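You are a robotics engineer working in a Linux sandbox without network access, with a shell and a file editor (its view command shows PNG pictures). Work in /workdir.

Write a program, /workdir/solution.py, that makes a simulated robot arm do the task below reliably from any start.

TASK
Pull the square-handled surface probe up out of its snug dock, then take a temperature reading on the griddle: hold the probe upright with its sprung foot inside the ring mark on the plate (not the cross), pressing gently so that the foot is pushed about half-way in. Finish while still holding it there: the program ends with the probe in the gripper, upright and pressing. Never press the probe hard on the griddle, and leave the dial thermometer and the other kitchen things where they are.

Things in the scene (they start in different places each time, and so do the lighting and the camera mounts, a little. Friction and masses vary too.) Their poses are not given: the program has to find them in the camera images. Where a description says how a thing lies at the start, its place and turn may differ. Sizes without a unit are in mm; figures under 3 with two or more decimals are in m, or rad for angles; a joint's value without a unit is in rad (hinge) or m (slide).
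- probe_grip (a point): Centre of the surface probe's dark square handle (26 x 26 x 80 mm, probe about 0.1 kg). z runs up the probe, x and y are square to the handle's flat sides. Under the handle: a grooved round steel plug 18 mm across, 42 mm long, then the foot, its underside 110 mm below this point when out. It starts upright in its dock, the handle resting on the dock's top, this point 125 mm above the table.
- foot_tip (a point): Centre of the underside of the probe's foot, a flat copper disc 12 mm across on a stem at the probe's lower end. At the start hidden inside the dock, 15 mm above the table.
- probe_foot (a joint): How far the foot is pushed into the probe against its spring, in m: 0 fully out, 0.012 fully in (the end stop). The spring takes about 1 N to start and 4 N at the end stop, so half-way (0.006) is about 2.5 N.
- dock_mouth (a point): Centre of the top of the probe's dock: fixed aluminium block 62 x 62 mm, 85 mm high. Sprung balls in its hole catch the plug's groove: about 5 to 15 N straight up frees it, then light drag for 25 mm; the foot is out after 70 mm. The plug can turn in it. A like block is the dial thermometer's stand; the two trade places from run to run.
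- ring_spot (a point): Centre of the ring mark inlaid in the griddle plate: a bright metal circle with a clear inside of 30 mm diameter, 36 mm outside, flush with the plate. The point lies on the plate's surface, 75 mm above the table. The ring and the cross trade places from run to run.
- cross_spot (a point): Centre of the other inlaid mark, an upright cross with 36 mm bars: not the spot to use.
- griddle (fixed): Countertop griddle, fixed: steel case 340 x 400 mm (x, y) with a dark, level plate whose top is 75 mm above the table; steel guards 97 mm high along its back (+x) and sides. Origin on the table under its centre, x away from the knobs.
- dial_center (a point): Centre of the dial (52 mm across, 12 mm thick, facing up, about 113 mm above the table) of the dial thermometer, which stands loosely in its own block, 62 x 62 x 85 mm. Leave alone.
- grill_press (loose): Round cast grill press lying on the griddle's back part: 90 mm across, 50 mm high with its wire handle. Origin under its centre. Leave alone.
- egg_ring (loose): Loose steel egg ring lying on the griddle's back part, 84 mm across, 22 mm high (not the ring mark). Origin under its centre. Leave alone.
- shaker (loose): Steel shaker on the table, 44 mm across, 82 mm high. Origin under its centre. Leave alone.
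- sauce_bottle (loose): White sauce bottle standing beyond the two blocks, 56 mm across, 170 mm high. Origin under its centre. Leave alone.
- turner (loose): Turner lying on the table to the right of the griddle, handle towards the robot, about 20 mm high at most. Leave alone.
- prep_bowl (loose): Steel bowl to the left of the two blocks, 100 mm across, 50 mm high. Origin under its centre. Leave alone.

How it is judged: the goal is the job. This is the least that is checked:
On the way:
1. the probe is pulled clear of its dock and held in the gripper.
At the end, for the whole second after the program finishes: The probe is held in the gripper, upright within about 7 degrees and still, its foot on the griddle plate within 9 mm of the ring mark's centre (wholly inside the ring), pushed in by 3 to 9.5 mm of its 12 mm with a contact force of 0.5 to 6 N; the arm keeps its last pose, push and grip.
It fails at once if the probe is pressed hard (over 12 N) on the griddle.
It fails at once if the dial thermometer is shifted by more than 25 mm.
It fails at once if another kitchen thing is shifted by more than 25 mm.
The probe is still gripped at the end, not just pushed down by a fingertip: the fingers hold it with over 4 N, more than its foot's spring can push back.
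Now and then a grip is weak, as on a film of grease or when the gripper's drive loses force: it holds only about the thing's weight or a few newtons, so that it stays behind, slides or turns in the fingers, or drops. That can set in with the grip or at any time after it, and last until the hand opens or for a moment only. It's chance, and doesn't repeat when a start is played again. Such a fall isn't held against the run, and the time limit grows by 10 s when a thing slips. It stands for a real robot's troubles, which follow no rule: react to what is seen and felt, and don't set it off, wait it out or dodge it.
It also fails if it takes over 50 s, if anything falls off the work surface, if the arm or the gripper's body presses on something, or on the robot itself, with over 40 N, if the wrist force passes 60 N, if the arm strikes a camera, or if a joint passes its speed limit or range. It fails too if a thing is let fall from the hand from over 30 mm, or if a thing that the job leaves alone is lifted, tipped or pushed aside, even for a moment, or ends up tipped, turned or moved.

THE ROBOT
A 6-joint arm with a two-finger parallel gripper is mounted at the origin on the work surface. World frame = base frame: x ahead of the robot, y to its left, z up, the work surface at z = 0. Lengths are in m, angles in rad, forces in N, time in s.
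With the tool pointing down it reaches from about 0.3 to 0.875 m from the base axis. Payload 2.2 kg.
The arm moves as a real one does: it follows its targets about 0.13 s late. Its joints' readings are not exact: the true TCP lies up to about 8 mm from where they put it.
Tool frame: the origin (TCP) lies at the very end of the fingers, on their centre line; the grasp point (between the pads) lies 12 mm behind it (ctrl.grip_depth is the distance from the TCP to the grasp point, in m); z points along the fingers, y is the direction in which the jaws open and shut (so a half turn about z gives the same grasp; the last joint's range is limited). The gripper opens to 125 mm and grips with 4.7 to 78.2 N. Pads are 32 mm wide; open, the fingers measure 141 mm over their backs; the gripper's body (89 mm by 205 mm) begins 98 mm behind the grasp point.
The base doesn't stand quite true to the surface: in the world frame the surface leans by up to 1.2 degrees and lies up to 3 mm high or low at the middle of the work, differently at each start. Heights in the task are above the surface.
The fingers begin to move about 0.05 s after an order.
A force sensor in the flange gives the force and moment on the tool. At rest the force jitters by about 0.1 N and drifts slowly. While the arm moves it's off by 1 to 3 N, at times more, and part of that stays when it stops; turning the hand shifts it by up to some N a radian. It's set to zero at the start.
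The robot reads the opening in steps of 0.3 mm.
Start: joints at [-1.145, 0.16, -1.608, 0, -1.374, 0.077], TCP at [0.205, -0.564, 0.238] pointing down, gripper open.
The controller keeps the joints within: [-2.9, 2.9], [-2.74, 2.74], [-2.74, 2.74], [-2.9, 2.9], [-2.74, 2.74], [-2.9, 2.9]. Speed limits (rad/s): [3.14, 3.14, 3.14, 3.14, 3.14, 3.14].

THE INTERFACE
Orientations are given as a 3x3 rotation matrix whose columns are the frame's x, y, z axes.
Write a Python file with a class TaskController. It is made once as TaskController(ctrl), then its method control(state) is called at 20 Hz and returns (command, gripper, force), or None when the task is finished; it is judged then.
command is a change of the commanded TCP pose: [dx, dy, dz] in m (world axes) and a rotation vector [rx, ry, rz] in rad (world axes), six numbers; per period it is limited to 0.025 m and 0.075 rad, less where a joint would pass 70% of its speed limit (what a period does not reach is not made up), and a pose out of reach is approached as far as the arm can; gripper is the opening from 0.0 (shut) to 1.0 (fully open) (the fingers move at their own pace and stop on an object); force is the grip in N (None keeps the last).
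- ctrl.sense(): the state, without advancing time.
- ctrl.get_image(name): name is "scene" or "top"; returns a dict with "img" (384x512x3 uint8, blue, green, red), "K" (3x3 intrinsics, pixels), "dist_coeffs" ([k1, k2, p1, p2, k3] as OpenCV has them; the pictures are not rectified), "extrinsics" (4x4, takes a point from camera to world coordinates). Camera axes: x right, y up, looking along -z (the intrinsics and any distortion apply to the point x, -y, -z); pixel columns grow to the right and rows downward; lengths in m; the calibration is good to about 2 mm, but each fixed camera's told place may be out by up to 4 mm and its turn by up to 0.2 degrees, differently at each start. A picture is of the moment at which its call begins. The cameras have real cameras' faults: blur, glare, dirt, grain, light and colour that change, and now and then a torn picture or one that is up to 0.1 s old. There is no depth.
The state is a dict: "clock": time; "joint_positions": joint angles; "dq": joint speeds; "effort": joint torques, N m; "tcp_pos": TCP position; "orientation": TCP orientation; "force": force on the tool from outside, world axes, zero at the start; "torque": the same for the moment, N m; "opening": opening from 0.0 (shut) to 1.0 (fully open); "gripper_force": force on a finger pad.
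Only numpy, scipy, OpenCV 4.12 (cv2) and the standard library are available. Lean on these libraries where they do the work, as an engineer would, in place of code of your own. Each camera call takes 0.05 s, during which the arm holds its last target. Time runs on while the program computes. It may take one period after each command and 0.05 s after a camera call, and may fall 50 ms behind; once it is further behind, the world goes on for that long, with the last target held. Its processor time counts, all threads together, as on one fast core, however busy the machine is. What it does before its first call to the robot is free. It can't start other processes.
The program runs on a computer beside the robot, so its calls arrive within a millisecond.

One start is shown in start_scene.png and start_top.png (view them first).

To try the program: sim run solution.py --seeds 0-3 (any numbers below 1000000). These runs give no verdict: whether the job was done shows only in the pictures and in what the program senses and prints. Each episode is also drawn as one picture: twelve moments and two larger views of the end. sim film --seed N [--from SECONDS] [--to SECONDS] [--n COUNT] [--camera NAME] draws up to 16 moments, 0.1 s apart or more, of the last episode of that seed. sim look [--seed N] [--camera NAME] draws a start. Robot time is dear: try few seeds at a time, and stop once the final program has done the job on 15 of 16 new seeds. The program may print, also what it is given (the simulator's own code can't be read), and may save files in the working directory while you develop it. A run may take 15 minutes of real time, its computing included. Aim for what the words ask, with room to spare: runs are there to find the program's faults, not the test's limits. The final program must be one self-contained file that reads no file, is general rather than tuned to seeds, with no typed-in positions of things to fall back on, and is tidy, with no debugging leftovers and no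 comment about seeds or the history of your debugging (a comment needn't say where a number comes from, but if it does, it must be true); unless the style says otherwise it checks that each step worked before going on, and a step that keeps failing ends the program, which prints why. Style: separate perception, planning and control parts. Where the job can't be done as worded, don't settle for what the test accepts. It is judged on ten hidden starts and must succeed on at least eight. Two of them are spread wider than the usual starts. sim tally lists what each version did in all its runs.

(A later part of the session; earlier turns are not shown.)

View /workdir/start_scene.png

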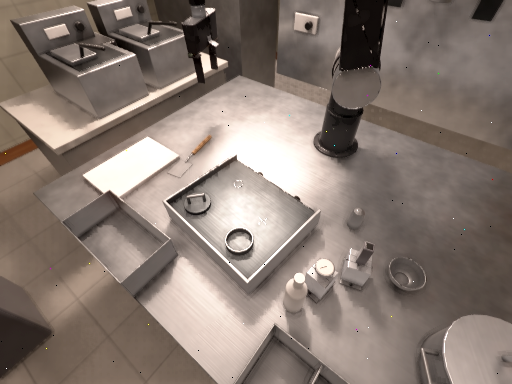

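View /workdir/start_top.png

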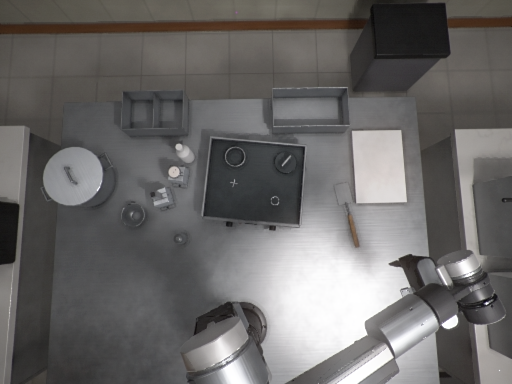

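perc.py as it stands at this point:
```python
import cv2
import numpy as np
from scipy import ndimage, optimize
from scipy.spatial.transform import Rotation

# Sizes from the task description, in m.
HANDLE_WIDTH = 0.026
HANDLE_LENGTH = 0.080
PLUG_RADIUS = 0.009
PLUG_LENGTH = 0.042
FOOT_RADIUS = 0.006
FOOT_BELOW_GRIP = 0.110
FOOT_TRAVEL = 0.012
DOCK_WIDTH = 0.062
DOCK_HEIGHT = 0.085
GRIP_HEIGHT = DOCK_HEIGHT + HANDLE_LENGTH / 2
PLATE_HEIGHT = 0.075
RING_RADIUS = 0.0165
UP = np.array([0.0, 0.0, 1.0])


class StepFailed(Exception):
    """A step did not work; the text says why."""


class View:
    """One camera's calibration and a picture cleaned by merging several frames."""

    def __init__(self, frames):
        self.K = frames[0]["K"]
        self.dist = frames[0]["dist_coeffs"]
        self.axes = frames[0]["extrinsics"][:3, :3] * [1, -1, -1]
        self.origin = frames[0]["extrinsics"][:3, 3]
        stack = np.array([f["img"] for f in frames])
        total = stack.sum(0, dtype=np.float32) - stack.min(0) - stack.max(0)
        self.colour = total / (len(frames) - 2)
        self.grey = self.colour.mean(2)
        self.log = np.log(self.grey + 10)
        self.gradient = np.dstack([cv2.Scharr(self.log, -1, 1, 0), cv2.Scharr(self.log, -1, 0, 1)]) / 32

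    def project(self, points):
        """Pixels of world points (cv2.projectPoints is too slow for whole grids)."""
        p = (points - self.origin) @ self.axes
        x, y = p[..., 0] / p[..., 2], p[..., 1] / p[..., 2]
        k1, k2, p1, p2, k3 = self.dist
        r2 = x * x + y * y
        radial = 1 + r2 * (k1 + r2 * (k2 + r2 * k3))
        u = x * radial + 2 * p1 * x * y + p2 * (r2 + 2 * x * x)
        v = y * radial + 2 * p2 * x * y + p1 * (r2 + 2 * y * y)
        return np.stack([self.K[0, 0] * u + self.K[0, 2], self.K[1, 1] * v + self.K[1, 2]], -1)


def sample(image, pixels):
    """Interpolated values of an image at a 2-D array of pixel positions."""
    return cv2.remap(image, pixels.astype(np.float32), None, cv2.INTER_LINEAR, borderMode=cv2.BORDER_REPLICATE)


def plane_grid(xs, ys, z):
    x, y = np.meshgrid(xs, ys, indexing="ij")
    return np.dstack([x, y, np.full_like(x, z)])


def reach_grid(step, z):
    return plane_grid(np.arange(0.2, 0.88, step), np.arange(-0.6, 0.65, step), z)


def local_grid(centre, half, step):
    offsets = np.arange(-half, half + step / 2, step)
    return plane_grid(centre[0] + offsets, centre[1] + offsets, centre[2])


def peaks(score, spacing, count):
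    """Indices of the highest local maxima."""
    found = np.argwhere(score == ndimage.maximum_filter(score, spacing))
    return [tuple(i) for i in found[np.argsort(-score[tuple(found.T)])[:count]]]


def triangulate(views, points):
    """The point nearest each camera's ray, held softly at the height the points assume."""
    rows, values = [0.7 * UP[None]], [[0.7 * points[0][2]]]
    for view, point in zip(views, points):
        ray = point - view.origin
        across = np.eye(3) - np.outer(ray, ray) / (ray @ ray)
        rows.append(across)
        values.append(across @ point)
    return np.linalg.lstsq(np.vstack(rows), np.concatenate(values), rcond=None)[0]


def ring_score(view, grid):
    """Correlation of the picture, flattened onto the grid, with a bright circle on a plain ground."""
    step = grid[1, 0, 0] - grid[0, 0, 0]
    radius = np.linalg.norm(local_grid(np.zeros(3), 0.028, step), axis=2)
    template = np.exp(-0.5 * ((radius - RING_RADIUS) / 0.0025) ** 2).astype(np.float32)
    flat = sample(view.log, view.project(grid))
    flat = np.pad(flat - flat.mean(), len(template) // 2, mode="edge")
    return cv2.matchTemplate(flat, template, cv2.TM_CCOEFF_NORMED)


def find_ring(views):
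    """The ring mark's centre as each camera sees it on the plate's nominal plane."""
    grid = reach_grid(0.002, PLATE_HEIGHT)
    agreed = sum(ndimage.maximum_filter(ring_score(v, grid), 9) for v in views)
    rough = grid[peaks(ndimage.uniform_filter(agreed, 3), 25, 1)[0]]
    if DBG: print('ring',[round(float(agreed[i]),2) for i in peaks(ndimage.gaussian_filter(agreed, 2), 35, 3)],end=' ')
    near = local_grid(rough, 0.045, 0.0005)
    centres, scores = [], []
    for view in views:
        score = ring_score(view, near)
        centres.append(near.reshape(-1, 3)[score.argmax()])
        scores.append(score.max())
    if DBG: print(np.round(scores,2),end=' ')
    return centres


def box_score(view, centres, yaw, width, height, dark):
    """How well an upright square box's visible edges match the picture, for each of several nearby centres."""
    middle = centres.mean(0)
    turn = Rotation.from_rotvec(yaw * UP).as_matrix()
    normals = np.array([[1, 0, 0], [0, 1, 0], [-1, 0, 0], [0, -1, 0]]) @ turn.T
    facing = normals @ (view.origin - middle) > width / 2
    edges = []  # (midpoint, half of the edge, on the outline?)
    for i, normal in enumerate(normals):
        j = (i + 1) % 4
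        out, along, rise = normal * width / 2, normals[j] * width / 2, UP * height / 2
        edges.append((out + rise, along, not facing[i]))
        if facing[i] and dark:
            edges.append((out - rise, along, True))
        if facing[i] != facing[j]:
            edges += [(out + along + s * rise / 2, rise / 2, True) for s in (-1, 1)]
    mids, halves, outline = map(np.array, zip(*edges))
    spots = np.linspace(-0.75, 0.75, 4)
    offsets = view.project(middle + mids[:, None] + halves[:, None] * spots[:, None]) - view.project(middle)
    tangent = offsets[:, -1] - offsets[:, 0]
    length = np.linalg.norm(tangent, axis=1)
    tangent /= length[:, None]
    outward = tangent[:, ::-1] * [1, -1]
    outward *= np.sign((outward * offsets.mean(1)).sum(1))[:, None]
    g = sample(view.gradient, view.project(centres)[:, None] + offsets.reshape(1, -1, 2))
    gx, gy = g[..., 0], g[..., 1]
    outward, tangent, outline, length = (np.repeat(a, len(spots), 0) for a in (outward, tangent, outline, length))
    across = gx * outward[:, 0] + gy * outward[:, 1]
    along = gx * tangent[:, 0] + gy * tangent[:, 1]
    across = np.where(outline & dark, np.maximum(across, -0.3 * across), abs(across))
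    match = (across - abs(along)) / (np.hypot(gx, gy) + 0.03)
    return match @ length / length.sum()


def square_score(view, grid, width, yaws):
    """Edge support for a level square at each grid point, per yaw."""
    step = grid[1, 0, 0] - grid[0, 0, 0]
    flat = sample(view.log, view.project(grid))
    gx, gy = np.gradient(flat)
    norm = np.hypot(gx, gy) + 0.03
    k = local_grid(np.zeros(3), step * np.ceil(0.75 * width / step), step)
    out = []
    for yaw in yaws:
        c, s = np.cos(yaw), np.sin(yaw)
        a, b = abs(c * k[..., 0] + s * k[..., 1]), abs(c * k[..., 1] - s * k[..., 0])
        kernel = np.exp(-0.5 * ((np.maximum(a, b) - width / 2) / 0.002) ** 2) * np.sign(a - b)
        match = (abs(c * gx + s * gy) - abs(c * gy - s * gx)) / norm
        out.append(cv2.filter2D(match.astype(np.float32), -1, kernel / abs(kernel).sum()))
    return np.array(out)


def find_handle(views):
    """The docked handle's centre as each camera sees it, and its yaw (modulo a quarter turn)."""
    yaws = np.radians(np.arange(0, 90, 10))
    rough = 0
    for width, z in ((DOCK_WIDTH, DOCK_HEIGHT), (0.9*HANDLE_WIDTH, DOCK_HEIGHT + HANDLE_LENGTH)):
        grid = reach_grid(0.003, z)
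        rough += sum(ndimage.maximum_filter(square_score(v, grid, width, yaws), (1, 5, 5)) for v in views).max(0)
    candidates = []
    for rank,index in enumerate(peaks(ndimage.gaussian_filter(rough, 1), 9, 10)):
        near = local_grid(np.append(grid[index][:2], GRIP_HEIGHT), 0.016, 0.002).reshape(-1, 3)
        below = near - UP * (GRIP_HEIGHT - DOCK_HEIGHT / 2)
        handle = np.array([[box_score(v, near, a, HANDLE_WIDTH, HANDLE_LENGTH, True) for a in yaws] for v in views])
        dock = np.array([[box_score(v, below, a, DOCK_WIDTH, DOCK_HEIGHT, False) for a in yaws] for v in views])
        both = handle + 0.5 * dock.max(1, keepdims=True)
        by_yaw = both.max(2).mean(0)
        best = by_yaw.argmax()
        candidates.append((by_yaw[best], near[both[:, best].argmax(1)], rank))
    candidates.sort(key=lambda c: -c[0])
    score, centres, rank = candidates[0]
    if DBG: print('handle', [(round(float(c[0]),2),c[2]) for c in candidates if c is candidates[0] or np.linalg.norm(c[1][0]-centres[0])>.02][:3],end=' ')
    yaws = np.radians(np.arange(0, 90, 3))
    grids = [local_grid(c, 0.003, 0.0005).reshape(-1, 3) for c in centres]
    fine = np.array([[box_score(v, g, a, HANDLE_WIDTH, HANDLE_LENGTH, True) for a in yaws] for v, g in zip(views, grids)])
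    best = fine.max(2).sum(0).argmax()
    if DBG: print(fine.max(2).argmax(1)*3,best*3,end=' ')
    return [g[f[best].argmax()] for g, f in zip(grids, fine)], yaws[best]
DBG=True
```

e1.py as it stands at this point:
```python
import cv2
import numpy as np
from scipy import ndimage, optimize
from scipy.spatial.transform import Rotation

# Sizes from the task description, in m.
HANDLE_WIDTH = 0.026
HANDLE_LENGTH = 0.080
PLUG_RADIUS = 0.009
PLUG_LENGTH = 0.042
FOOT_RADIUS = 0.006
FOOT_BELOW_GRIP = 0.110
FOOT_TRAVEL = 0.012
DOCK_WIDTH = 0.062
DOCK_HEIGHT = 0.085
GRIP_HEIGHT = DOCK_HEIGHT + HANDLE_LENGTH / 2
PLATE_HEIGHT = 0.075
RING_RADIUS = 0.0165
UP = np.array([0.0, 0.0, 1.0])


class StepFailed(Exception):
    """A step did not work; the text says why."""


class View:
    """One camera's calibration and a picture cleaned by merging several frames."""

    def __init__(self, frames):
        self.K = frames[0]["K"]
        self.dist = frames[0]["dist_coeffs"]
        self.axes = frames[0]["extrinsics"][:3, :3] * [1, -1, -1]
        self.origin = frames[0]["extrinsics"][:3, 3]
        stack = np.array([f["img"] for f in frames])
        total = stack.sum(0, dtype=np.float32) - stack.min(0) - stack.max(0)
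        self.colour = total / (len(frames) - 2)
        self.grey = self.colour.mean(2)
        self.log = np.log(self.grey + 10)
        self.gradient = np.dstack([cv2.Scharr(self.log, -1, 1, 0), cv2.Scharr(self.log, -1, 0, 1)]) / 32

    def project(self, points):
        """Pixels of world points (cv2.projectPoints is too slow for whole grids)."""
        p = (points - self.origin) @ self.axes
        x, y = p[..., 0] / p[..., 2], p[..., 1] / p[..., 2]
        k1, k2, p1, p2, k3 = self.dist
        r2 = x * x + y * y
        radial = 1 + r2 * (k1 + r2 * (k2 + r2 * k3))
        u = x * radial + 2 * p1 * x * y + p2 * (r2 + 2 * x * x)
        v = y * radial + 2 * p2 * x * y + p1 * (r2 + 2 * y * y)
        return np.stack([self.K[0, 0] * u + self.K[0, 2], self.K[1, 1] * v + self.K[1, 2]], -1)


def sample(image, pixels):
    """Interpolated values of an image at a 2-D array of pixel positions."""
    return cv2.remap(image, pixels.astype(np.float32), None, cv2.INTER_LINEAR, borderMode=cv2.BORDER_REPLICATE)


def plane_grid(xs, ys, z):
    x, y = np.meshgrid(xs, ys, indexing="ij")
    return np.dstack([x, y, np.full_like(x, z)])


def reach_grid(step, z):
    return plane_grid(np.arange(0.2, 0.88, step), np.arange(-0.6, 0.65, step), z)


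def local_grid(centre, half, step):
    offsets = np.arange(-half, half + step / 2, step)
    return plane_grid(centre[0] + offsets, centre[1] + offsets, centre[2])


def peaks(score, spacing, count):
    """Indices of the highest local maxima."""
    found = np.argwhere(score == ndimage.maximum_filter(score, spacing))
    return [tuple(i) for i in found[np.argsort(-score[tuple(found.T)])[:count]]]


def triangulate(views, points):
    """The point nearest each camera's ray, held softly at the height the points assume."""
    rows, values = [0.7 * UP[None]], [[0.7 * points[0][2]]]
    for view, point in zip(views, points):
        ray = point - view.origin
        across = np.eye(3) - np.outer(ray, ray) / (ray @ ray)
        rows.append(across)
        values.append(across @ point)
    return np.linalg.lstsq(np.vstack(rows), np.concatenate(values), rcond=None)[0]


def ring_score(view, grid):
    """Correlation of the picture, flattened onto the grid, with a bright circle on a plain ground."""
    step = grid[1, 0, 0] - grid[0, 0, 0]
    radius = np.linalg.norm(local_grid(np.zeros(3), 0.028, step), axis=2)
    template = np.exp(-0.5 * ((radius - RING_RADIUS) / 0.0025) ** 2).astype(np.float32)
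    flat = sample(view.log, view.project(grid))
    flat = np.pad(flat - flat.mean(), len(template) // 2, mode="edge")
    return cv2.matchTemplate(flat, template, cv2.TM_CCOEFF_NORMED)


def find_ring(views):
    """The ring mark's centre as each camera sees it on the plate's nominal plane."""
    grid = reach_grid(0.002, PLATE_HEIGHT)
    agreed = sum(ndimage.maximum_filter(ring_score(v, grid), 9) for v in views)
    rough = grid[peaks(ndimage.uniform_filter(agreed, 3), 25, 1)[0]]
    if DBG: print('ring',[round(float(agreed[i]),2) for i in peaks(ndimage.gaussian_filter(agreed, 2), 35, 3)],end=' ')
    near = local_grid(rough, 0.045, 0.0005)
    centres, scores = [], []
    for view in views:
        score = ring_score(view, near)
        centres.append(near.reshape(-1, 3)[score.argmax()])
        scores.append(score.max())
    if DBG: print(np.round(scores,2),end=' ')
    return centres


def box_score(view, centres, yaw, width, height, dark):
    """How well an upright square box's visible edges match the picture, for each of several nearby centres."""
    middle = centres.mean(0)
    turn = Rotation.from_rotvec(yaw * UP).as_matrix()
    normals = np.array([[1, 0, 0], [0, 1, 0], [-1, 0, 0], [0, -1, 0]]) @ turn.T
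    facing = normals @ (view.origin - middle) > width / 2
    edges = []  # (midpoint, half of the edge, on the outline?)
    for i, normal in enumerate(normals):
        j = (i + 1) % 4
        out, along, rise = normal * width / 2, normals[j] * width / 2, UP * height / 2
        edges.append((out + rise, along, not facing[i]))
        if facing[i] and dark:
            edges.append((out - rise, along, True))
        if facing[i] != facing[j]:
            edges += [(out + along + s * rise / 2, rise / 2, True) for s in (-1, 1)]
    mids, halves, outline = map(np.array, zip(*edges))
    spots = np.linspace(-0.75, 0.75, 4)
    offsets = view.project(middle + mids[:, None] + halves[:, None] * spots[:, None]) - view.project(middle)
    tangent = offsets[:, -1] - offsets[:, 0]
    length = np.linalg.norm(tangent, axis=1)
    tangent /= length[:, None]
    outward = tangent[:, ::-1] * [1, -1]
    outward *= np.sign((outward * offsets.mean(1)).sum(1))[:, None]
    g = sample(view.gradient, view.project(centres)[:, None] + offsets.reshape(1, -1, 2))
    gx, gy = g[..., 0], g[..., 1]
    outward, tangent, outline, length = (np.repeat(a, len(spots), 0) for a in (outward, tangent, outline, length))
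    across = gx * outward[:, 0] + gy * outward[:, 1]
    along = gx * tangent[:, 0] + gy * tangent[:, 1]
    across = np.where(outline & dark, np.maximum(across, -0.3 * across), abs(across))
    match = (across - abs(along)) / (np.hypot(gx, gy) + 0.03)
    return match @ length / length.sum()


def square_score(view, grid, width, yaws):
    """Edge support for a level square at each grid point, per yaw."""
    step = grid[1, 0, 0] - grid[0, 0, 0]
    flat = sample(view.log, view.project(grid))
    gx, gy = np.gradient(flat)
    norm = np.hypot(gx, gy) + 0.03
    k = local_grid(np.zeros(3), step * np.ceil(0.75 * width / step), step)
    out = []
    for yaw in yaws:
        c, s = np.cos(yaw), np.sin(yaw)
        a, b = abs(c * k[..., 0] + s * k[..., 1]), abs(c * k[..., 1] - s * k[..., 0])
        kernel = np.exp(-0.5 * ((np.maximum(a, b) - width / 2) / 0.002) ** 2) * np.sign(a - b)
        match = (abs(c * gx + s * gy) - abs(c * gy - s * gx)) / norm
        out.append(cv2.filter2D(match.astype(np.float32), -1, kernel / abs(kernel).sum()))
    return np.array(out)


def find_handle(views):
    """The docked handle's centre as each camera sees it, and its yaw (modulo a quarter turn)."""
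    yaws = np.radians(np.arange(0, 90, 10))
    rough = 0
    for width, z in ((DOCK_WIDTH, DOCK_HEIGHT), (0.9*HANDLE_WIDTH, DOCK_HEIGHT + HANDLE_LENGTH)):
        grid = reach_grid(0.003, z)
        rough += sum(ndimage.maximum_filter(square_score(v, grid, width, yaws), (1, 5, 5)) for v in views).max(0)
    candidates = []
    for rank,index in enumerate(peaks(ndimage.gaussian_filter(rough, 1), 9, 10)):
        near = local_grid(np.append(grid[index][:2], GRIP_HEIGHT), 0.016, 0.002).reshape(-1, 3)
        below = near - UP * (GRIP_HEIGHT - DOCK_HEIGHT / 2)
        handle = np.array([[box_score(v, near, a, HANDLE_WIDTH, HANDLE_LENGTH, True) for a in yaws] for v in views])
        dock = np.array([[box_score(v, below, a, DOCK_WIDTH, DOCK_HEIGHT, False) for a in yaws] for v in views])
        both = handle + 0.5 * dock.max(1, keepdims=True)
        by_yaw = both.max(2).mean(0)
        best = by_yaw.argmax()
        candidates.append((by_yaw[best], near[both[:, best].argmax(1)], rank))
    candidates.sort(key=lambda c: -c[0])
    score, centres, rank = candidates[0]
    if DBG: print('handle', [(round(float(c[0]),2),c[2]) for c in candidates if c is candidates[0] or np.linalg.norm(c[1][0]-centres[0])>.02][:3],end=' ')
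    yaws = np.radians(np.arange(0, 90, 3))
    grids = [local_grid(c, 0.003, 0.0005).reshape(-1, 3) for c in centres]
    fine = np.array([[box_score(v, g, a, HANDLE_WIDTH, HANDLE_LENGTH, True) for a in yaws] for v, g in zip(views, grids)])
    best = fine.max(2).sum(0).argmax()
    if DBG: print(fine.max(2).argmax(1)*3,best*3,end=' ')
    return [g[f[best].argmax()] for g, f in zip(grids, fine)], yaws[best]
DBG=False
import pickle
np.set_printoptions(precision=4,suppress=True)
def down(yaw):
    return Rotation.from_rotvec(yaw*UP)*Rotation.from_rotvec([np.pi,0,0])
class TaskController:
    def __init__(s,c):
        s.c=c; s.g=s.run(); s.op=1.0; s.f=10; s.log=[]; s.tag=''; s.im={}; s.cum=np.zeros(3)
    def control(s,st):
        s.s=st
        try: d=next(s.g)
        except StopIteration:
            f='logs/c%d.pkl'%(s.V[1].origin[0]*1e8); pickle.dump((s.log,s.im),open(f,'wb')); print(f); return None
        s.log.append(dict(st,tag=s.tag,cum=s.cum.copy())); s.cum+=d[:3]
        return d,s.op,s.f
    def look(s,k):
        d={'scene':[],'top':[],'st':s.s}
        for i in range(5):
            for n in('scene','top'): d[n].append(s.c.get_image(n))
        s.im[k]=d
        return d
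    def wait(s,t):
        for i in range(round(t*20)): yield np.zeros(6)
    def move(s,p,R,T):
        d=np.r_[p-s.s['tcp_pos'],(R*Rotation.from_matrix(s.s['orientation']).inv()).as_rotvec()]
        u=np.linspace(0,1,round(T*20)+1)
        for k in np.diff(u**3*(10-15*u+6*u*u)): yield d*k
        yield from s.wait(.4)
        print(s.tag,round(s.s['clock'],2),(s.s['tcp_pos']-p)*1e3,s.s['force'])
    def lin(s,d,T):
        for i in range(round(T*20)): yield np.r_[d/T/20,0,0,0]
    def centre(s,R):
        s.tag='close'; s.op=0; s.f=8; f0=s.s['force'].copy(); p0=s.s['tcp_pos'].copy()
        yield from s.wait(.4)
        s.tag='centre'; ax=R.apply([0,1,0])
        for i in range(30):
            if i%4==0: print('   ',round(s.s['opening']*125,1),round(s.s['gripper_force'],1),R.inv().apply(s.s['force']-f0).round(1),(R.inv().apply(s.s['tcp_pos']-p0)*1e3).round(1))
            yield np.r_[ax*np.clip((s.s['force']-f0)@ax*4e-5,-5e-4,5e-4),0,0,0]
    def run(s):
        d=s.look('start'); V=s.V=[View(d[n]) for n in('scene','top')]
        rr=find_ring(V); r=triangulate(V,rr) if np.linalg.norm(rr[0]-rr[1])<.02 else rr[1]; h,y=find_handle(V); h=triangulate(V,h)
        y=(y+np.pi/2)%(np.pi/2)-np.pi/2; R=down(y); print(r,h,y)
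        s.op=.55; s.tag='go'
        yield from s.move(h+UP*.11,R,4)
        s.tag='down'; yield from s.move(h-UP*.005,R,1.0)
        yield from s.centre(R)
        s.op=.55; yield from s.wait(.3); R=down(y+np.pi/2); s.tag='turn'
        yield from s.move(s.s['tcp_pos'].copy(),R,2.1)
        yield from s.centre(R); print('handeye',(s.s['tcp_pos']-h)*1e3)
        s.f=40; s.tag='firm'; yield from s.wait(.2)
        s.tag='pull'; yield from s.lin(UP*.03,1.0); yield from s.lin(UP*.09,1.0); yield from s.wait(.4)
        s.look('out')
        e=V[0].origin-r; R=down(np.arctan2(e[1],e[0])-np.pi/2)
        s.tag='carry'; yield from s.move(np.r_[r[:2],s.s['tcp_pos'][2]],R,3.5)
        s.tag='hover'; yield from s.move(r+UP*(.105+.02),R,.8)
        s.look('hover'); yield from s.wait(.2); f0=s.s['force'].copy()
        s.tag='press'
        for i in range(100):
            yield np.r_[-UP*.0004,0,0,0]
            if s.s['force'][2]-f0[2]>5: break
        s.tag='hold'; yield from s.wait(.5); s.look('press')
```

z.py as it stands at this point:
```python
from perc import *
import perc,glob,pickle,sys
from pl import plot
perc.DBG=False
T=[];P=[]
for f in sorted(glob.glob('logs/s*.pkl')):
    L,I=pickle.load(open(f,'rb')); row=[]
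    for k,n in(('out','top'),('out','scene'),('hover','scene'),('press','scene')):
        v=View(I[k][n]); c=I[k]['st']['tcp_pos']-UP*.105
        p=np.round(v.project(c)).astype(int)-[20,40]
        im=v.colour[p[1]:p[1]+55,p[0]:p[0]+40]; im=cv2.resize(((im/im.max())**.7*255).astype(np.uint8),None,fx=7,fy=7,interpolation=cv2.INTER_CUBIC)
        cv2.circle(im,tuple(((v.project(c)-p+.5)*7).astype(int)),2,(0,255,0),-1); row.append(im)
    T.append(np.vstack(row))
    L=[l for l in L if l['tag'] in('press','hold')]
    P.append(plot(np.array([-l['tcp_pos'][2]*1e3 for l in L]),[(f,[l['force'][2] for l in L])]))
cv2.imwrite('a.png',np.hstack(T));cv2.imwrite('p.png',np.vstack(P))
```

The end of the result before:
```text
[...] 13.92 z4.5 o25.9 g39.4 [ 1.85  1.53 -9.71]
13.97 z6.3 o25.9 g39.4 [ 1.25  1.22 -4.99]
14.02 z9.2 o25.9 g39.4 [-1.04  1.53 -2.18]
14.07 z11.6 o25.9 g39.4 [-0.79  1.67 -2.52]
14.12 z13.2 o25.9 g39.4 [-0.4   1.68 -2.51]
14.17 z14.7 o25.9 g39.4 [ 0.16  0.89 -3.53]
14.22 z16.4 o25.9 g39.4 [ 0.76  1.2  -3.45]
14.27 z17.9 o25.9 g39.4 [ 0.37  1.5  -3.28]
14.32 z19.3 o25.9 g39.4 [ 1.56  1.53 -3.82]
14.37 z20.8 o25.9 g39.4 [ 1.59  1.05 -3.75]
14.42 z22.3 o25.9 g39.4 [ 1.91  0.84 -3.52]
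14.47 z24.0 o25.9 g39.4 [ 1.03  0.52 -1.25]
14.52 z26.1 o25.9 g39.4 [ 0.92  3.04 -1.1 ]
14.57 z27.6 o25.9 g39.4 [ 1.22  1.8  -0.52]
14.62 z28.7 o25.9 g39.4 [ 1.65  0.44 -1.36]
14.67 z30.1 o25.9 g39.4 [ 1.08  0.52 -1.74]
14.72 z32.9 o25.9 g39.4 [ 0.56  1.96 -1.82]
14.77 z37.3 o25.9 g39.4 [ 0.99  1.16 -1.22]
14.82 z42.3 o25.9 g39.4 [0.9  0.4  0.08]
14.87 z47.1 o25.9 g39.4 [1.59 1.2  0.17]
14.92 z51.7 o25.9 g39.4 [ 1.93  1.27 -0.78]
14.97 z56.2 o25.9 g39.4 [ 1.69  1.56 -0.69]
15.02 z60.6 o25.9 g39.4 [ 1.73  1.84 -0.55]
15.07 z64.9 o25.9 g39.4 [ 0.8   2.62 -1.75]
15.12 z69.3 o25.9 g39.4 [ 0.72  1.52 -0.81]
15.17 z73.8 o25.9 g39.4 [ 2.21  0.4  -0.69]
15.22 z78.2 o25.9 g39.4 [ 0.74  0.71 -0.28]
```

```bash
cd /workdir; python3 - <<'E'
p=open('perc.py').read()
p=p.replace('DBG=True\n','')
p='\n'.join(l for l in p.split('\n') if 'if DBG' not in l)
head='''"""Pull the surface probe out of its dock and hold it, half pressed, on the griddle's ring mark.

Perception finds the handle, the ring mark and the probe's foot in the pictures,
planning turns those into hand poses and paths, control moves the arm under force
and grip guards, and the task strings the steps together and checks each of them.
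"""
'''
p=head+p.replace('class View:','# ---------------------------------------------------------------- perception\n\nclass View:')
p=p.replace('''self.K[1, 1] * v + self.K[1, 2]], -1)
''','''self.K[1, 1] * v + self.K[1, 2]], -1)

    def on_plane(self, pixel, point, normal):
        """Where a pixel's ray meets a plane."""
        xy = cv2.undistortPoints(np.array([[pixel]], float), self.K, self.dist).ravel()
        ray = self.axes @ np.append(xy, 1)
        return self.origin + ray * ((point - self.origin) @ normal) / (ray @ normal)
''')
a=p.index('def ring_score');b=p.index('def box_score')
p=p[:a]+'''def ring_score(view, image, grid):
    """Correlation of an image, flattened onto the grid, with a bright circle on a plain ground."""
    step = grid[1, 0, 0] - grid[0, 0, 0]
    radius = np.linalg.norm(local_grid(np.zeros(3), 0.028, step), axis=2)
    template = np.exp(-0.5 * ((radius - RING_RADIUS) / 0.0025) ** 2).astype(np.float32)
    flat = sample(image, view.project(grid))
    flat = np.pad(flat - flat.mean(), len(template) // 2, mode="edge")
    return cv2.matchTemplate(flat, template, cv2.TM_CCOEFF_NORMED)


def find_ring(views):
    """The ring mark's centre as each camera sees it on the plate's nominal plane; None where glare hides it."""
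    grid = reach_grid(0.002, PLATE_HEIGHT)
    scores = np.array([ring_score(v, v.log, grid).clip(0) ** 3 for v in views])
    support = scores.max(0) + ndimage.maximum_filter(scores, (1, 11, 11)).min(0)
    near = local_grid(grid.reshape(-1, 3)[support.argmax()], 0.044, 0.0005)
    close = np.linalg.norm(near - near.mean((0, 1)), axis=2) < 0.016
    centres = []
    for view in views:
        lines = cv2.morphologyEx(view.log, cv2.MORPH_TOPHAT, np.ones((5, 5)))
        score = ring_score(view, np.sqrt(lines), near) * close
        centres.append(near.reshape(-1, 3)[score.argmax()] if score.max() > 0.5 else None)
    if support.max() < 0.3 or all(c is None for c in centres):
        raise StepFailed("the ring mark is not seen")
    return centres


'''+p[b:]
p=p.replace('for rank,index in enumerate(peaks(ndimage.gaussian_filter(rough, 1), 9, 10)):','for index in peaks(ndimage.gaussian_filter(rough, 1), 9, 6):')
p=p.replace(', rank))','))').replace('''    candidates.sort(key=lambda c: -c[0])
    score, centres, rank = candidates[0]
''','''    score, centres = max(candidates, key=lambda c: c[0])
    if score < 0.4:
        raise StepFailed("the probe's handle is not seen on a block")
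''').replace('0.9*HANDLE','0.9 * HANDLE')
p+='''

def redness(view, window):
    """How much redder than the light around it each pixel of a window is."""
    patch = view.colour[window]
    _, green, red = cv2.split(patch + 10)
    lit = patch.max(2) < 245
    tint = np.median((red / green)[lit]) if lit.any() else 1.0
    return cv2.GaussianBlur((red - tint * green) / (red + green + 40) * (green < 255), None, 0.8)


def find_foot(view, background, expected, reach):
    """Pixel of the copper foot within `reach` of its expected place, or None."""
    centre = view.project(expected)
    radius = reach * view.K[0, 0] / ((expected - view.origin) @ view.axes[:, 2])
    corner = np.maximum(centre - radius - 10, 0).astype(int)
    window = tuple(slice(c, c + int(2 * radius) + 20) for c in corner[::-1])
    copper = redness(view, window) - redness(background, window).clip(0)
    pixels = np.indices(copper.shape)[::-1].transpose(1, 2, 0) + corner
    inside = np.linalg.norm(pixels - centre, axis=2) < radius
    peak = np.unravel_index((copper * inside).argmax(), copper.shape)
    if copper[peak] < 0.03:
        return None
    weights = (copper - 0.4 * copper[peak]).clip(0) * (np.linalg.norm(pixels - pixels[peak], axis=2) < 4)
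    return np.average(pixels.reshape(-1, 2), axis=0, weights=weights.ravel())


def find_touchdown(heights, forces):
    """Hand height at which the foot met the plate, from the force trace of a slow descent, or None.

    The spring's curve is fitted to the trace. The sensor's error wanders, so the
    misfit is whitened as a first-order autoregression.
    """
    heights, forces = np.array(heights), np.array(forces)
    trials = np.arange(heights.min() - 0.001, heights[0], 0.0002)
    depth = trials[:, None] - heights
    misfit = forces - (SPRING_PRELOAD + SPRING_RATE * depth) * (depth / 0.0004).clip(0, 1)
    cost = (misfit[:, 1:] - 0.7 * misfit[:, :-1]).var(1)
    best = trials[cost.argmin()]
    return best if best > heights.min() else None


# ------------------------------------------------------------------ planning

def pointing_down(yaw):
    return Rotation.from_euler("xz", [np.pi, yaw])


def yaw_facing(camera, point):
    """Hand yaw that lines the jaws up with a camera, which then sees any slide or swing between them."""
    towards = camera - point
    return np.arctan2(towards[1], towards[0]) - np.pi / 2


def nearest_turn(angle, wanted, period):
    return angle + period * np.round((wanted - angle) / period)


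def plan_path(start, start_turn, goal, goal_turn, speed):
    """Per-period pose changes of a smooth move that sweeps around the robot's base."""
    ends = np.array([[np.hypot(p[0], p[1]), np.arctan2(p[1], p[0]), p[2]] for p in (start, goal)])
    span = ends[1] - ends[0]
    length = np.linalg.norm(span * [1, ends[:, 0].max(), 1])
    turn = (goal_turn * start_turn.inv()).as_rotvec()
    duration = max(np.pi / 2 * length / speed, np.pi / 2 * np.linalg.norm(turn) / TURN_SPEED,
                   np.pi * np.sqrt(length / (2 * ACCELERATION)), 0.25)
    share = (1 - np.cos(np.linspace(0, np.pi, int(np.ceil(duration / PERIOD)) + 1))) / 2
    radius, angle, height = (ends[0] + share[:, None] * span).T
    poses = np.column_stack([radius * np.cos(angle), radius * np.sin(angle), height, share[:, None] * turn])
    return np.diff(poses, axis=0)


def upright_pose(hold, foot, yaw):
    """Hand pose that stands the held probe upright with its foot at a point."""
    turn = pointing_down(yaw) * Rotation.from_euler("y", -hold.swing)
    return foot - turn.apply(hold.foot), turn


# ------------------------------------------------------------------- control

class Arm:
    """Guarded motions. Each is a generator that yields one pose change per period."""

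    def __init__(self):
        self.state = None
        self.opening = 1.0
        self.grip_force = TOUCH_GRIP
        self.watch_grip = False

    @property
    def position(self):
        return np.array(self.state["tcp_pos"])

    @property
    def turn(self):
        return Rotation.from_matrix(self.state["orientation"])

    @property
    def force(self):
        return np.array(self.state["force"])

    @property
    def gap(self):
        return self.state["opening"] * FULL_OPENING

    @property
    def empty(self):
        return self.gap < HANDLE_WIDTH / 2

    @property
    def firm(self):
        return not self.empty and self.state["gripper_force"] > FIRM_GRIP / 2

    def step(self, change):
        """Send one pose change; if the grip has given way, brake smoothly and report it."""
        yield change
        if self.watch_grip and not self.firm:
            self.watch_grip = False
            periods = int(np.linalg.norm(change[:3]) / (ACCELERATION * PERIOD ** 2))
            for share in np.linspace(1, 0, periods + 2)[1:]:
                yield change * share
            raise StepFailed("the grip gave way")

    def shift(self, offset):
        yield from self.step(np.append(offset, np.zeros(3)))

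    def rest(self, seconds):
        """Hold still; returns the mean force."""
        forces = []
        for _ in range(round(seconds / PERIOD)):
            yield from self.step(np.zeros(6))
            forces.append(self.force)
        return np.mean(forces, axis=0)

    def move(self, goal, turn, speed=TRAVEL_SPEED, limit=25.0):
        """Go to a pose; backs off and fails if the force changes by more than `limit` on the way."""
        before = self.force
        path = plan_path(self.position, self.turn, goal, turn, speed)
        for i, change in enumerate(path):
            yield from self.step(change)
            if np.linalg.norm(self.force - before) > limit:
                yield -path[max(i - 3, 0):i + 1].sum(0)
                yield from self.rest(SETTLE)
                raise Blocked("the hand met resistance")
        yield from self.rest(SETTLE)
        if np.linalg.norm(self.position - goal) > 0.02:
            raise StepFailed("the hand did not reach its goal")

    def release(self):
        self.watch_grip = False
        self.opening = READY_GAP / FULL_OPENING
        yield from self.rest(0.35)

    def grip(self):
        """Close on the handle, giving way along the jaws until both fingers bear alike."""
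        before = yield from self.rest(0.1)
        jaws = self.turn.apply([0, 1, 0])
        self.opening, self.grip_force = 0.0, TOUCH_GRIP
        yield from self.rest(0.3)
        for _ in range(24):
            side = (self.force - before) @ jaws
            if abs(side) < 1.5:
                break
            yield from self.shift(jaws * np.clip(side * 1e-4, -0.001, 0.001))
        self.grip_force = FIRM_GRIP
        yield from self.rest(0.15)
        if not self.firm or abs(self.gap - HANDLE_WIDTH) > 0.003:
            raise StepFailed(f"poor grip ({self.gap * 1000:.1f} mm, {self.state['gripper_force']:.1f} N)")
        self.watch_grip = True

    def press(self, travel):
        """Lower the foot until it is pushed half-way in; returns that depth and the force it added."""
        free = (yield from self.rest(0.2))[2]
        heights, forces = [self.position[2]] * 4, [free] * 4
        while True:
            yield from self.shift(-UP * PRESS_SPEED * PERIOD)
            heights.append(self.position[2])
            forces.append(self.force[2])
            touchdown = find_touchdown(heights, forces)
            if touchdown is not None:
                free = np.mean([f for h, f in zip(heights, forces) if h >= touchdown][-20:])
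                if touchdown - heights[-1] > FOOT_TRAVEL / 2 - PRESS_SPEED * LAG:
                    break
            if forces[-1] - free > 5:
                yield from self.shift(UP * 0.003)
                raise StepFailed("the foot met something hard")
            if heights[0] - heights[-1] > travel:
                raise StepFailed("the foot did not meet the plate")
        yield from self.rest(SETTLE)
        push = (yield from self.rest(0.2))[2] - free
        return touchdown - self.position[2], push


# ---------------------------------------------------------------------- task

class Hold:
    """How the probe sits in the hand: its length below the pads and its swing about the jaws' axis."""

    def __init__(self, grip_depth, length, swing=0.0):
        self.length, self.swing = length, swing
        self.pivot = np.array([0, 0, -grip_depth])

    @property
    def foot(self):
        return self.pivot + self.length * np.array([np.sin(self.swing), 0, np.cos(self.swing)])

    def update(self, foot):
        """Take in a sighting of the foot in the tool frame; a small swing is put down to measuring error."""
        x, _, z = foot - self.pivot
        self.length = np.hypot(x, z)
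        if abs(np.arctan2(x, z) - self.swing) > np.radians(3):
            self.swing = np.arctan2(x, z)


class TaskController:
    def __init__(self, ctrl):
        self.ctrl = ctrl
        self.arm = Arm()
        self.steps = self.run()
        self.views = None       # both cameras' pictures from before the arm moved
        self.dock = None        # hand position that grips the docked handle
        self.dock_yaw = None
        self.ring = None        # best estimate of the ring mark's centre
        self.seen_handle = None  # handle and ring where the scene camera puts them
        self.seen_ring = None
        self.bias = np.zeros(3)  # the scene camera's positions minus the arm's
        self.hold = None        # set while the probe is out of its dock

    def control(self, state):
        self.arm.state = state
        change = next(self.steps, None)
        return None if change is None else (change, self.arm.opening, self.arm.grip_force)

    def run(self):
        for _ in range(ATTEMPTS):
            try:
                if self.ring is None:
                    self.survey()
                if self.hold is not None:
                    yield from self.recover()
                if self.hold is None:
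                    yield from self.pull_out()
                yield from self.take_reading()
                return
            except StepFailed as failure:
                reason = failure
                print(f"{self.arm.state['clock']:.1f} s: {reason}")
                self.arm.watch_grip = False
                yield from self.arm.rest(SETTLE)
        print(f"Giving up after {ATTEMPTS} attempts: {reason}")

    def look(self, camera):
        return View([self.ctrl.get_image(camera) for _ in range(5)])

    def survey(self):
        self.views = [self.look("scene"), self.look("top")]
        handles, yaw = find_handle(self.views)
        scene_ring, top_ring = find_ring(self.views)
        # About half of the cameras' disagreement at the dock carries over to the plate.
        disagreement = (handles[0] - handles[1]) / 2
        if scene_ring is None:
            scene_ring = top_ring + disagreement
        if top_ring is None:
            top_ring = scene_ring - disagreement
        self.seen_handle, self.seen_ring = handles[0], scene_ring
        self.dock = triangulate(self.views, handles) - UP * self.ctrl.grip_depth
        self.dock_yaw = nearest_turn(yaw, yaw_facing(self.views[0].origin, self.dock), np.pi / 2)
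        self.ring = triangulate(self.views, [scene_ring, top_ring])

    def rise_to(self, height):
        arm = self.arm
        if arm.position[2] < height - 0.01:
            yield from arm.move(np.append(arm.position[:2], height), arm.turn)

    def pull_out(self):
        arm, turn = self.arm, pointing_down(self.dock_yaw)
        if arm.opening == 0:
            yield from arm.release()
        arm.opening = READY_GAP / FULL_OPENING
        if np.linalg.norm((arm.position - self.dock)[:2]) > 0.02:
            yield from self.rise_to(HAND_CLEARANCE)
            yield from arm.move(np.append(self.dock[:2], HAND_CLEARANCE), turn)
        yield from arm.move(self.dock, turn, speed=0.15, limit=12)
        yield from arm.grip()
        self.dock[:2] = arm.position[:2]
        self.bias[:2] = (self.seen_handle - self.dock)[:2]
        yield from arm.move(self.dock + UP * 0.028, turn, speed=0.05, limit=35)
        self.hold = Hold(self.ctrl.grip_depth, FOOT_BELOW_GRIP)

    def measure_hold(self):
        """Look at the foot to learn how the probe sits in the fingers; returns whether it was seen."""
        arm, view = self.arm, self.look("scene")
        hand = arm.position + self.bias
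        pixel = find_foot(view, self.views[0], hand + arm.turn.apply(self.hold.foot), 0.05)
        if pixel is not None:
            foot = view.on_plane(pixel, hand, arm.turn.apply([0, 1, 0])) - UP * COPPER_HEIGHT
            self.hold.update(arm.turn.inv().apply(foot - hand))
        return pixel is not None

    def carry_over(self, point, yaw):
        """Bring the foot over a point, passing above everything on the table."""
        arm = self.arm
        below = arm.turn.apply(self.hold.foot)
        if np.linalg.norm((arm.position + below - point)[:2]) > 0.03:
            yield from self.rise_to(FOOT_CLEARANCE - below[2])
            yield from arm.move(*upright_pose(self.hold, np.append(point[:2], FOOT_CLEARANCE), yaw))

    def take_reading(self):
        arm, spot = self.arm, self.ring.copy()
        yaw = yaw_facing(self.views[0].origin, spot)
        arm.watch_grip = True
        yield from self.carry_over(spot, yaw)
        for height in (0.06, 0.035):
            yield from arm.move(*upright_pose(self.hold, spot + UP * height, yaw))
            if self.measure_hold():
                break
        else:
            raise StepFailed("the probe's foot is not seen under the hand")
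        yield from arm.move(*upright_pose(self.hold, spot + UP * 0.015, yaw), speed=0.08, limit=6)
        for _ in range(ATTEMPTS):
            depth, push = yield from arm.press(0.04)
            view = self.look("scene")
            pixel = find_foot(view, self.views[0], self.seen_ring, 0.03)
            yield from arm.rest(PERIOD)
            if pixel is None:
                raise StepFailed("the probe's foot is not seen on the plate")
            centre = self.seen_ring + UP * COPPER_HEIGHT
            miss = view.on_plane(pixel, centre, UP) - centre
            print(f"{arm.state['clock']:.1f} s: foot {np.linalg.norm(miss) * 1000:.1f} mm from the ring's centre, "
                  f"{depth * 1000:.1f} mm in, pressing with {push:.1f} N")
            if np.linalg.norm(miss) < 0.003 and 1.8 < push < 3.6:
                return
            yield from arm.move(arm.position + UP * (depth + 0.007), arm.turn)
            yield from arm.move(arm.position - miss - UP * 0.002, arm.turn)
        raise StepFailed("the foot does not settle half pressed in the ring")

    def recover(self):
        """After a fault with the probe out: go on if the grip is firm, else dock the probe for a fresh grip."""
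        arm = self.arm
        if arm.firm:
            return
        in_dock = np.linalg.norm(arm.position - self.dock) < 0.065
        if not arm.empty:
            if not in_dock:
                mouth = np.append(self.dock[:2], DOCK_HEIGHT)
                yield from self.carry_over(mouth, self.dock_yaw)
                yield from arm.move(*upright_pose(self.hold, mouth + UP * 0.055, self.dock_yaw))
                self.measure_hold()
                yield from arm.move(*upright_pose(self.hold, mouth + UP * 0.01, self.dock_yaw))
            seat = self.dock + UP * (self.ctrl.grip_depth - FOOT_BELOW_GRIP)
            with suppress(Blocked):
                yield from arm.move(*upright_pose(self.hold, seat + UP * 0.012, self.dock_yaw), speed=0.07, limit=8)
            if (arm.position + arm.turn.apply(self.hold.foot))[2] > seat[2] + 0.035:
                raise StepFailed("the probe did not go back into its dock")
        self.hold = None
'''
p=p.replace('import cv2\n','from contextlib import suppress\n\nimport cv2\n',1).replace('from scipy import ndimage, optimize','from scipy import ndimage')
p=p.replace('''UP = np.array([0.0, 0.0, 1.0])
''','''FULL_OPENING = 0.125

COPPER_HEIGHT = 0.002   # middle of the foot's visible copper, above its underside
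SPRING_PRELOAD = 1.1    # N, with a little friction
SPRING_RATE = 250.0     # N/m

PERIOD = 0.05           # s
LAG = 0.13              # s by which the arm trails its target
SETTLE = 0.25           # s
TRAVEL_SPEED = 0.46     # m/s
PRESS_SPEED = 0.008     # m/s
TURN_SPEED = 1.3        # rad/s
ACCELERATION = 1.0      # m/s^2
TOUCH_GRIP = 15.0       # N
FIRM_GRIP = 50.0        # N
READY_GAP = 0.068       # opening with which the fingers pass over the handle
HAND_CLEARANCE = 0.22   # travel heights of the empty hand and of the carried foot
FOOT_CLEARANCE = 0.19
ATTEMPTS = 5

UP = np.array([0.0, 0.0, 1.0])
''').replace('''the text says why."""
''','''the text says why."""


class Blocked(StepFailed):
    """A move was stopped by its force guard."""
''')
open('solution.py','w').write(p)
E
cat > dbg_tail.py <<'E'

import pickle
_T=TaskController
class TaskController(_T):
    def __init__(s,c):
        super().__init__(c); s.L=[]; s.I=[]; s.saved=0; s.wasfirm=False
    def look(s,cam):
        fr=[s.ctrl.get_image(cam) for _ in range(5)]; s.I.append((cam,fr,s.arm.state)); return View(fr)
    def measure_hold(s):
        r=super().measure_hold(); print('  hold',r,round(s.hold.length*1e3,1),round(np.degrees(s.hold.swing),1),'bias',(s.bias*1e3).round(1)); return r
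    def control(s,st):
        r=super().control(st); s.L.append(st)
        if s.arm.opening==0 and s.arm.firm!=s.wasfirm: print('  %.2f firm=%s g=%.1f'%(st['clock'],s.arm.firm,st['gripper_force']),st['tcp_pos'].round(3))
        s.wasfirm=s.arm.firm
        if r is None or (st['clock']>49 and not s.saved):
            s.saved=1; f='logs/c%d.pkl'%(s.views[1].origin[0]*1e8); pickle.dump((s.L,s.I,s.seen_ring),open(f,'wb')); print(f)
        return r
E
cat > t2.py <<'E'
from solution import *
import glob,pickle
np.set_printoptions(precision=2,suppress=True)
for f in sorted(glob.glob('data/s*.pkl')):
    d=pickle.load(open(f,'rb')); V=[View(d[n]) for n in('scene','top')]
    grid = reach_grid(0.002, PLATE_HEIGHT)
    scores = np.array([ring_score(v, v.log, grid).clip(0) ** 3 for v in V])
    s = scores.max(0) + ndimage.maximum_filter(scores, (1, 11, 11)).min(0)
    r=find_ring(V); print(f,np.array([s[i] for i in peaks(s,31,2)]),[x if x is None else x[:2]*1e3 for x in r])
for f in sorted(glob.glob('logs/s*.pkl')):
    L,I=pickle.load(open(f,'rb')); B=View(I['start']['scene']); print(f,end=' ')
    for k in('out','hover','press'):
        v=View(I[k]['scene']); e=I[k]['st']['tcp_pos']-UP*.105; p=find_foot(v,B,e,.05)
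        c=v.project(e).astype(int); w=(slice(c[1]-20,c[1]+20),slice(c[0]-20,c[0]+20)); cp=redness(v,w)-redness(B,w).clip(0)
        print(None if p is None else p-v.project(e),np.array([cp[i] for i in peaks(cp,9,2)])*100,end=' | ')
    print()
E
python3 t2.py
```

```text
data/s000.pkl [1.21 0.17] [array([ 449.5, -225.5]), array([ 450., -223.])]
data/s001.pkl [1.24 0.16] [array([465., -36.]), array([459. , -33.5])]
data/s002.pkl [1.21 0.17] [array([ 417., -149.]), array([ 420. , -150.5])]
data/s003.pkl [1.48 0.14] [array([ 565., -168.]), array([ 561.5, -171.5])]
data/s004.pkl [1.41 0.24] [array([539.,  66.]), array([538.5,  69.5])]
data/s005.pkl [1.36 0.23] [array([503. ,  21.5]), array([503.5,  25.5])]
data/s006.pkl [1.22 0.26] [array([ 490.5, -247. ]), array([ 491. , -242.5])]
data/s007.pkl [1.25 0.16] [array([575.5, -61. ]), array([582.5, -62.5])]
data/s008.pkl [0.6  0.24] [None, array([ 549., -205.])]
data/s009.pkl [1.32 0.16] [array([ 521., -175.]), array([ 524.5, -173. ])]
data/s010.pkl [1.22 0.24] [array([523.5,  67. ]), array([521.5,  68.5])]
data/s011.pkl [0.67 0.21] [None, array([ 419.5, -106. ])]
data/s012.pkl [1.51 0.26] [array([597.,  43.]), array([596.5,  48. ])]
data/s013.pkl [1.13 0.17] [array([522.5, -16. ]), array([530., -11.])]
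data/s014.pkl [1.3 0.2] [array([ 546., -221.]), array([ 546.5, -221.5])]
data/s015.pkl [1.35 0.21] [array([496.5,  22. ]), array([494.5,  18.5])]
data/s016.pkl [1.42 0.24] [array([465. ,   2.5]), array([462.,  -6.])]
data/s017.pkl [1.15 0.19] [array([ 363., -283.]), array([ 353. , -282.5])]
data/s018.pkl [1.28 0.24] [array([464.5,  -8.5]), array([461. , -10.5])]
data/s019.pkl [1.21 0.26] [array([ 490., -364.]), array([ 495. , -364.5])]
logs/s000.pkl [ 0.25 -1.11] [14.38  2.56] | [-0.79 -1.3 ] [12.38  4.05] | [-0.93 -2.77] [15.06  5.63] | 
logs/s001.pkl None [0.44 0.42] | None [0.53 0.51] | None [0.68 0.54] | 
logs/s002.pkl [1.49 0.16] [12.71  1.44] | [ 0.33 -0.91] [12.73  0.26] | [ 0.28 -3.21] [15.54  0.48] | 
logs/s008.pkl [-0.29  0.38] [14.08  1.83] | [-0.74 -0.16] [6.63 2.07] | [-1.01 -2.46] [12.52  1.31] | 
logs/s009.pkl [0.5  0.15] [6.82 1.79] | [0.88 0.74] [15.6  2.1] | [ 0.26 -1.93] [15.47  1.96] | 
logs/s011.pkl [-0.93  0.13] [13.58  3.25] | [-1.11 -0.47] [14.39  1.06] | [-0.82 -2.82] [15.28  2.  ] | 
logs/s017.pkl None [0.33 0.29] | None [0.53 0.48] | None [0.76 0.71] |
```

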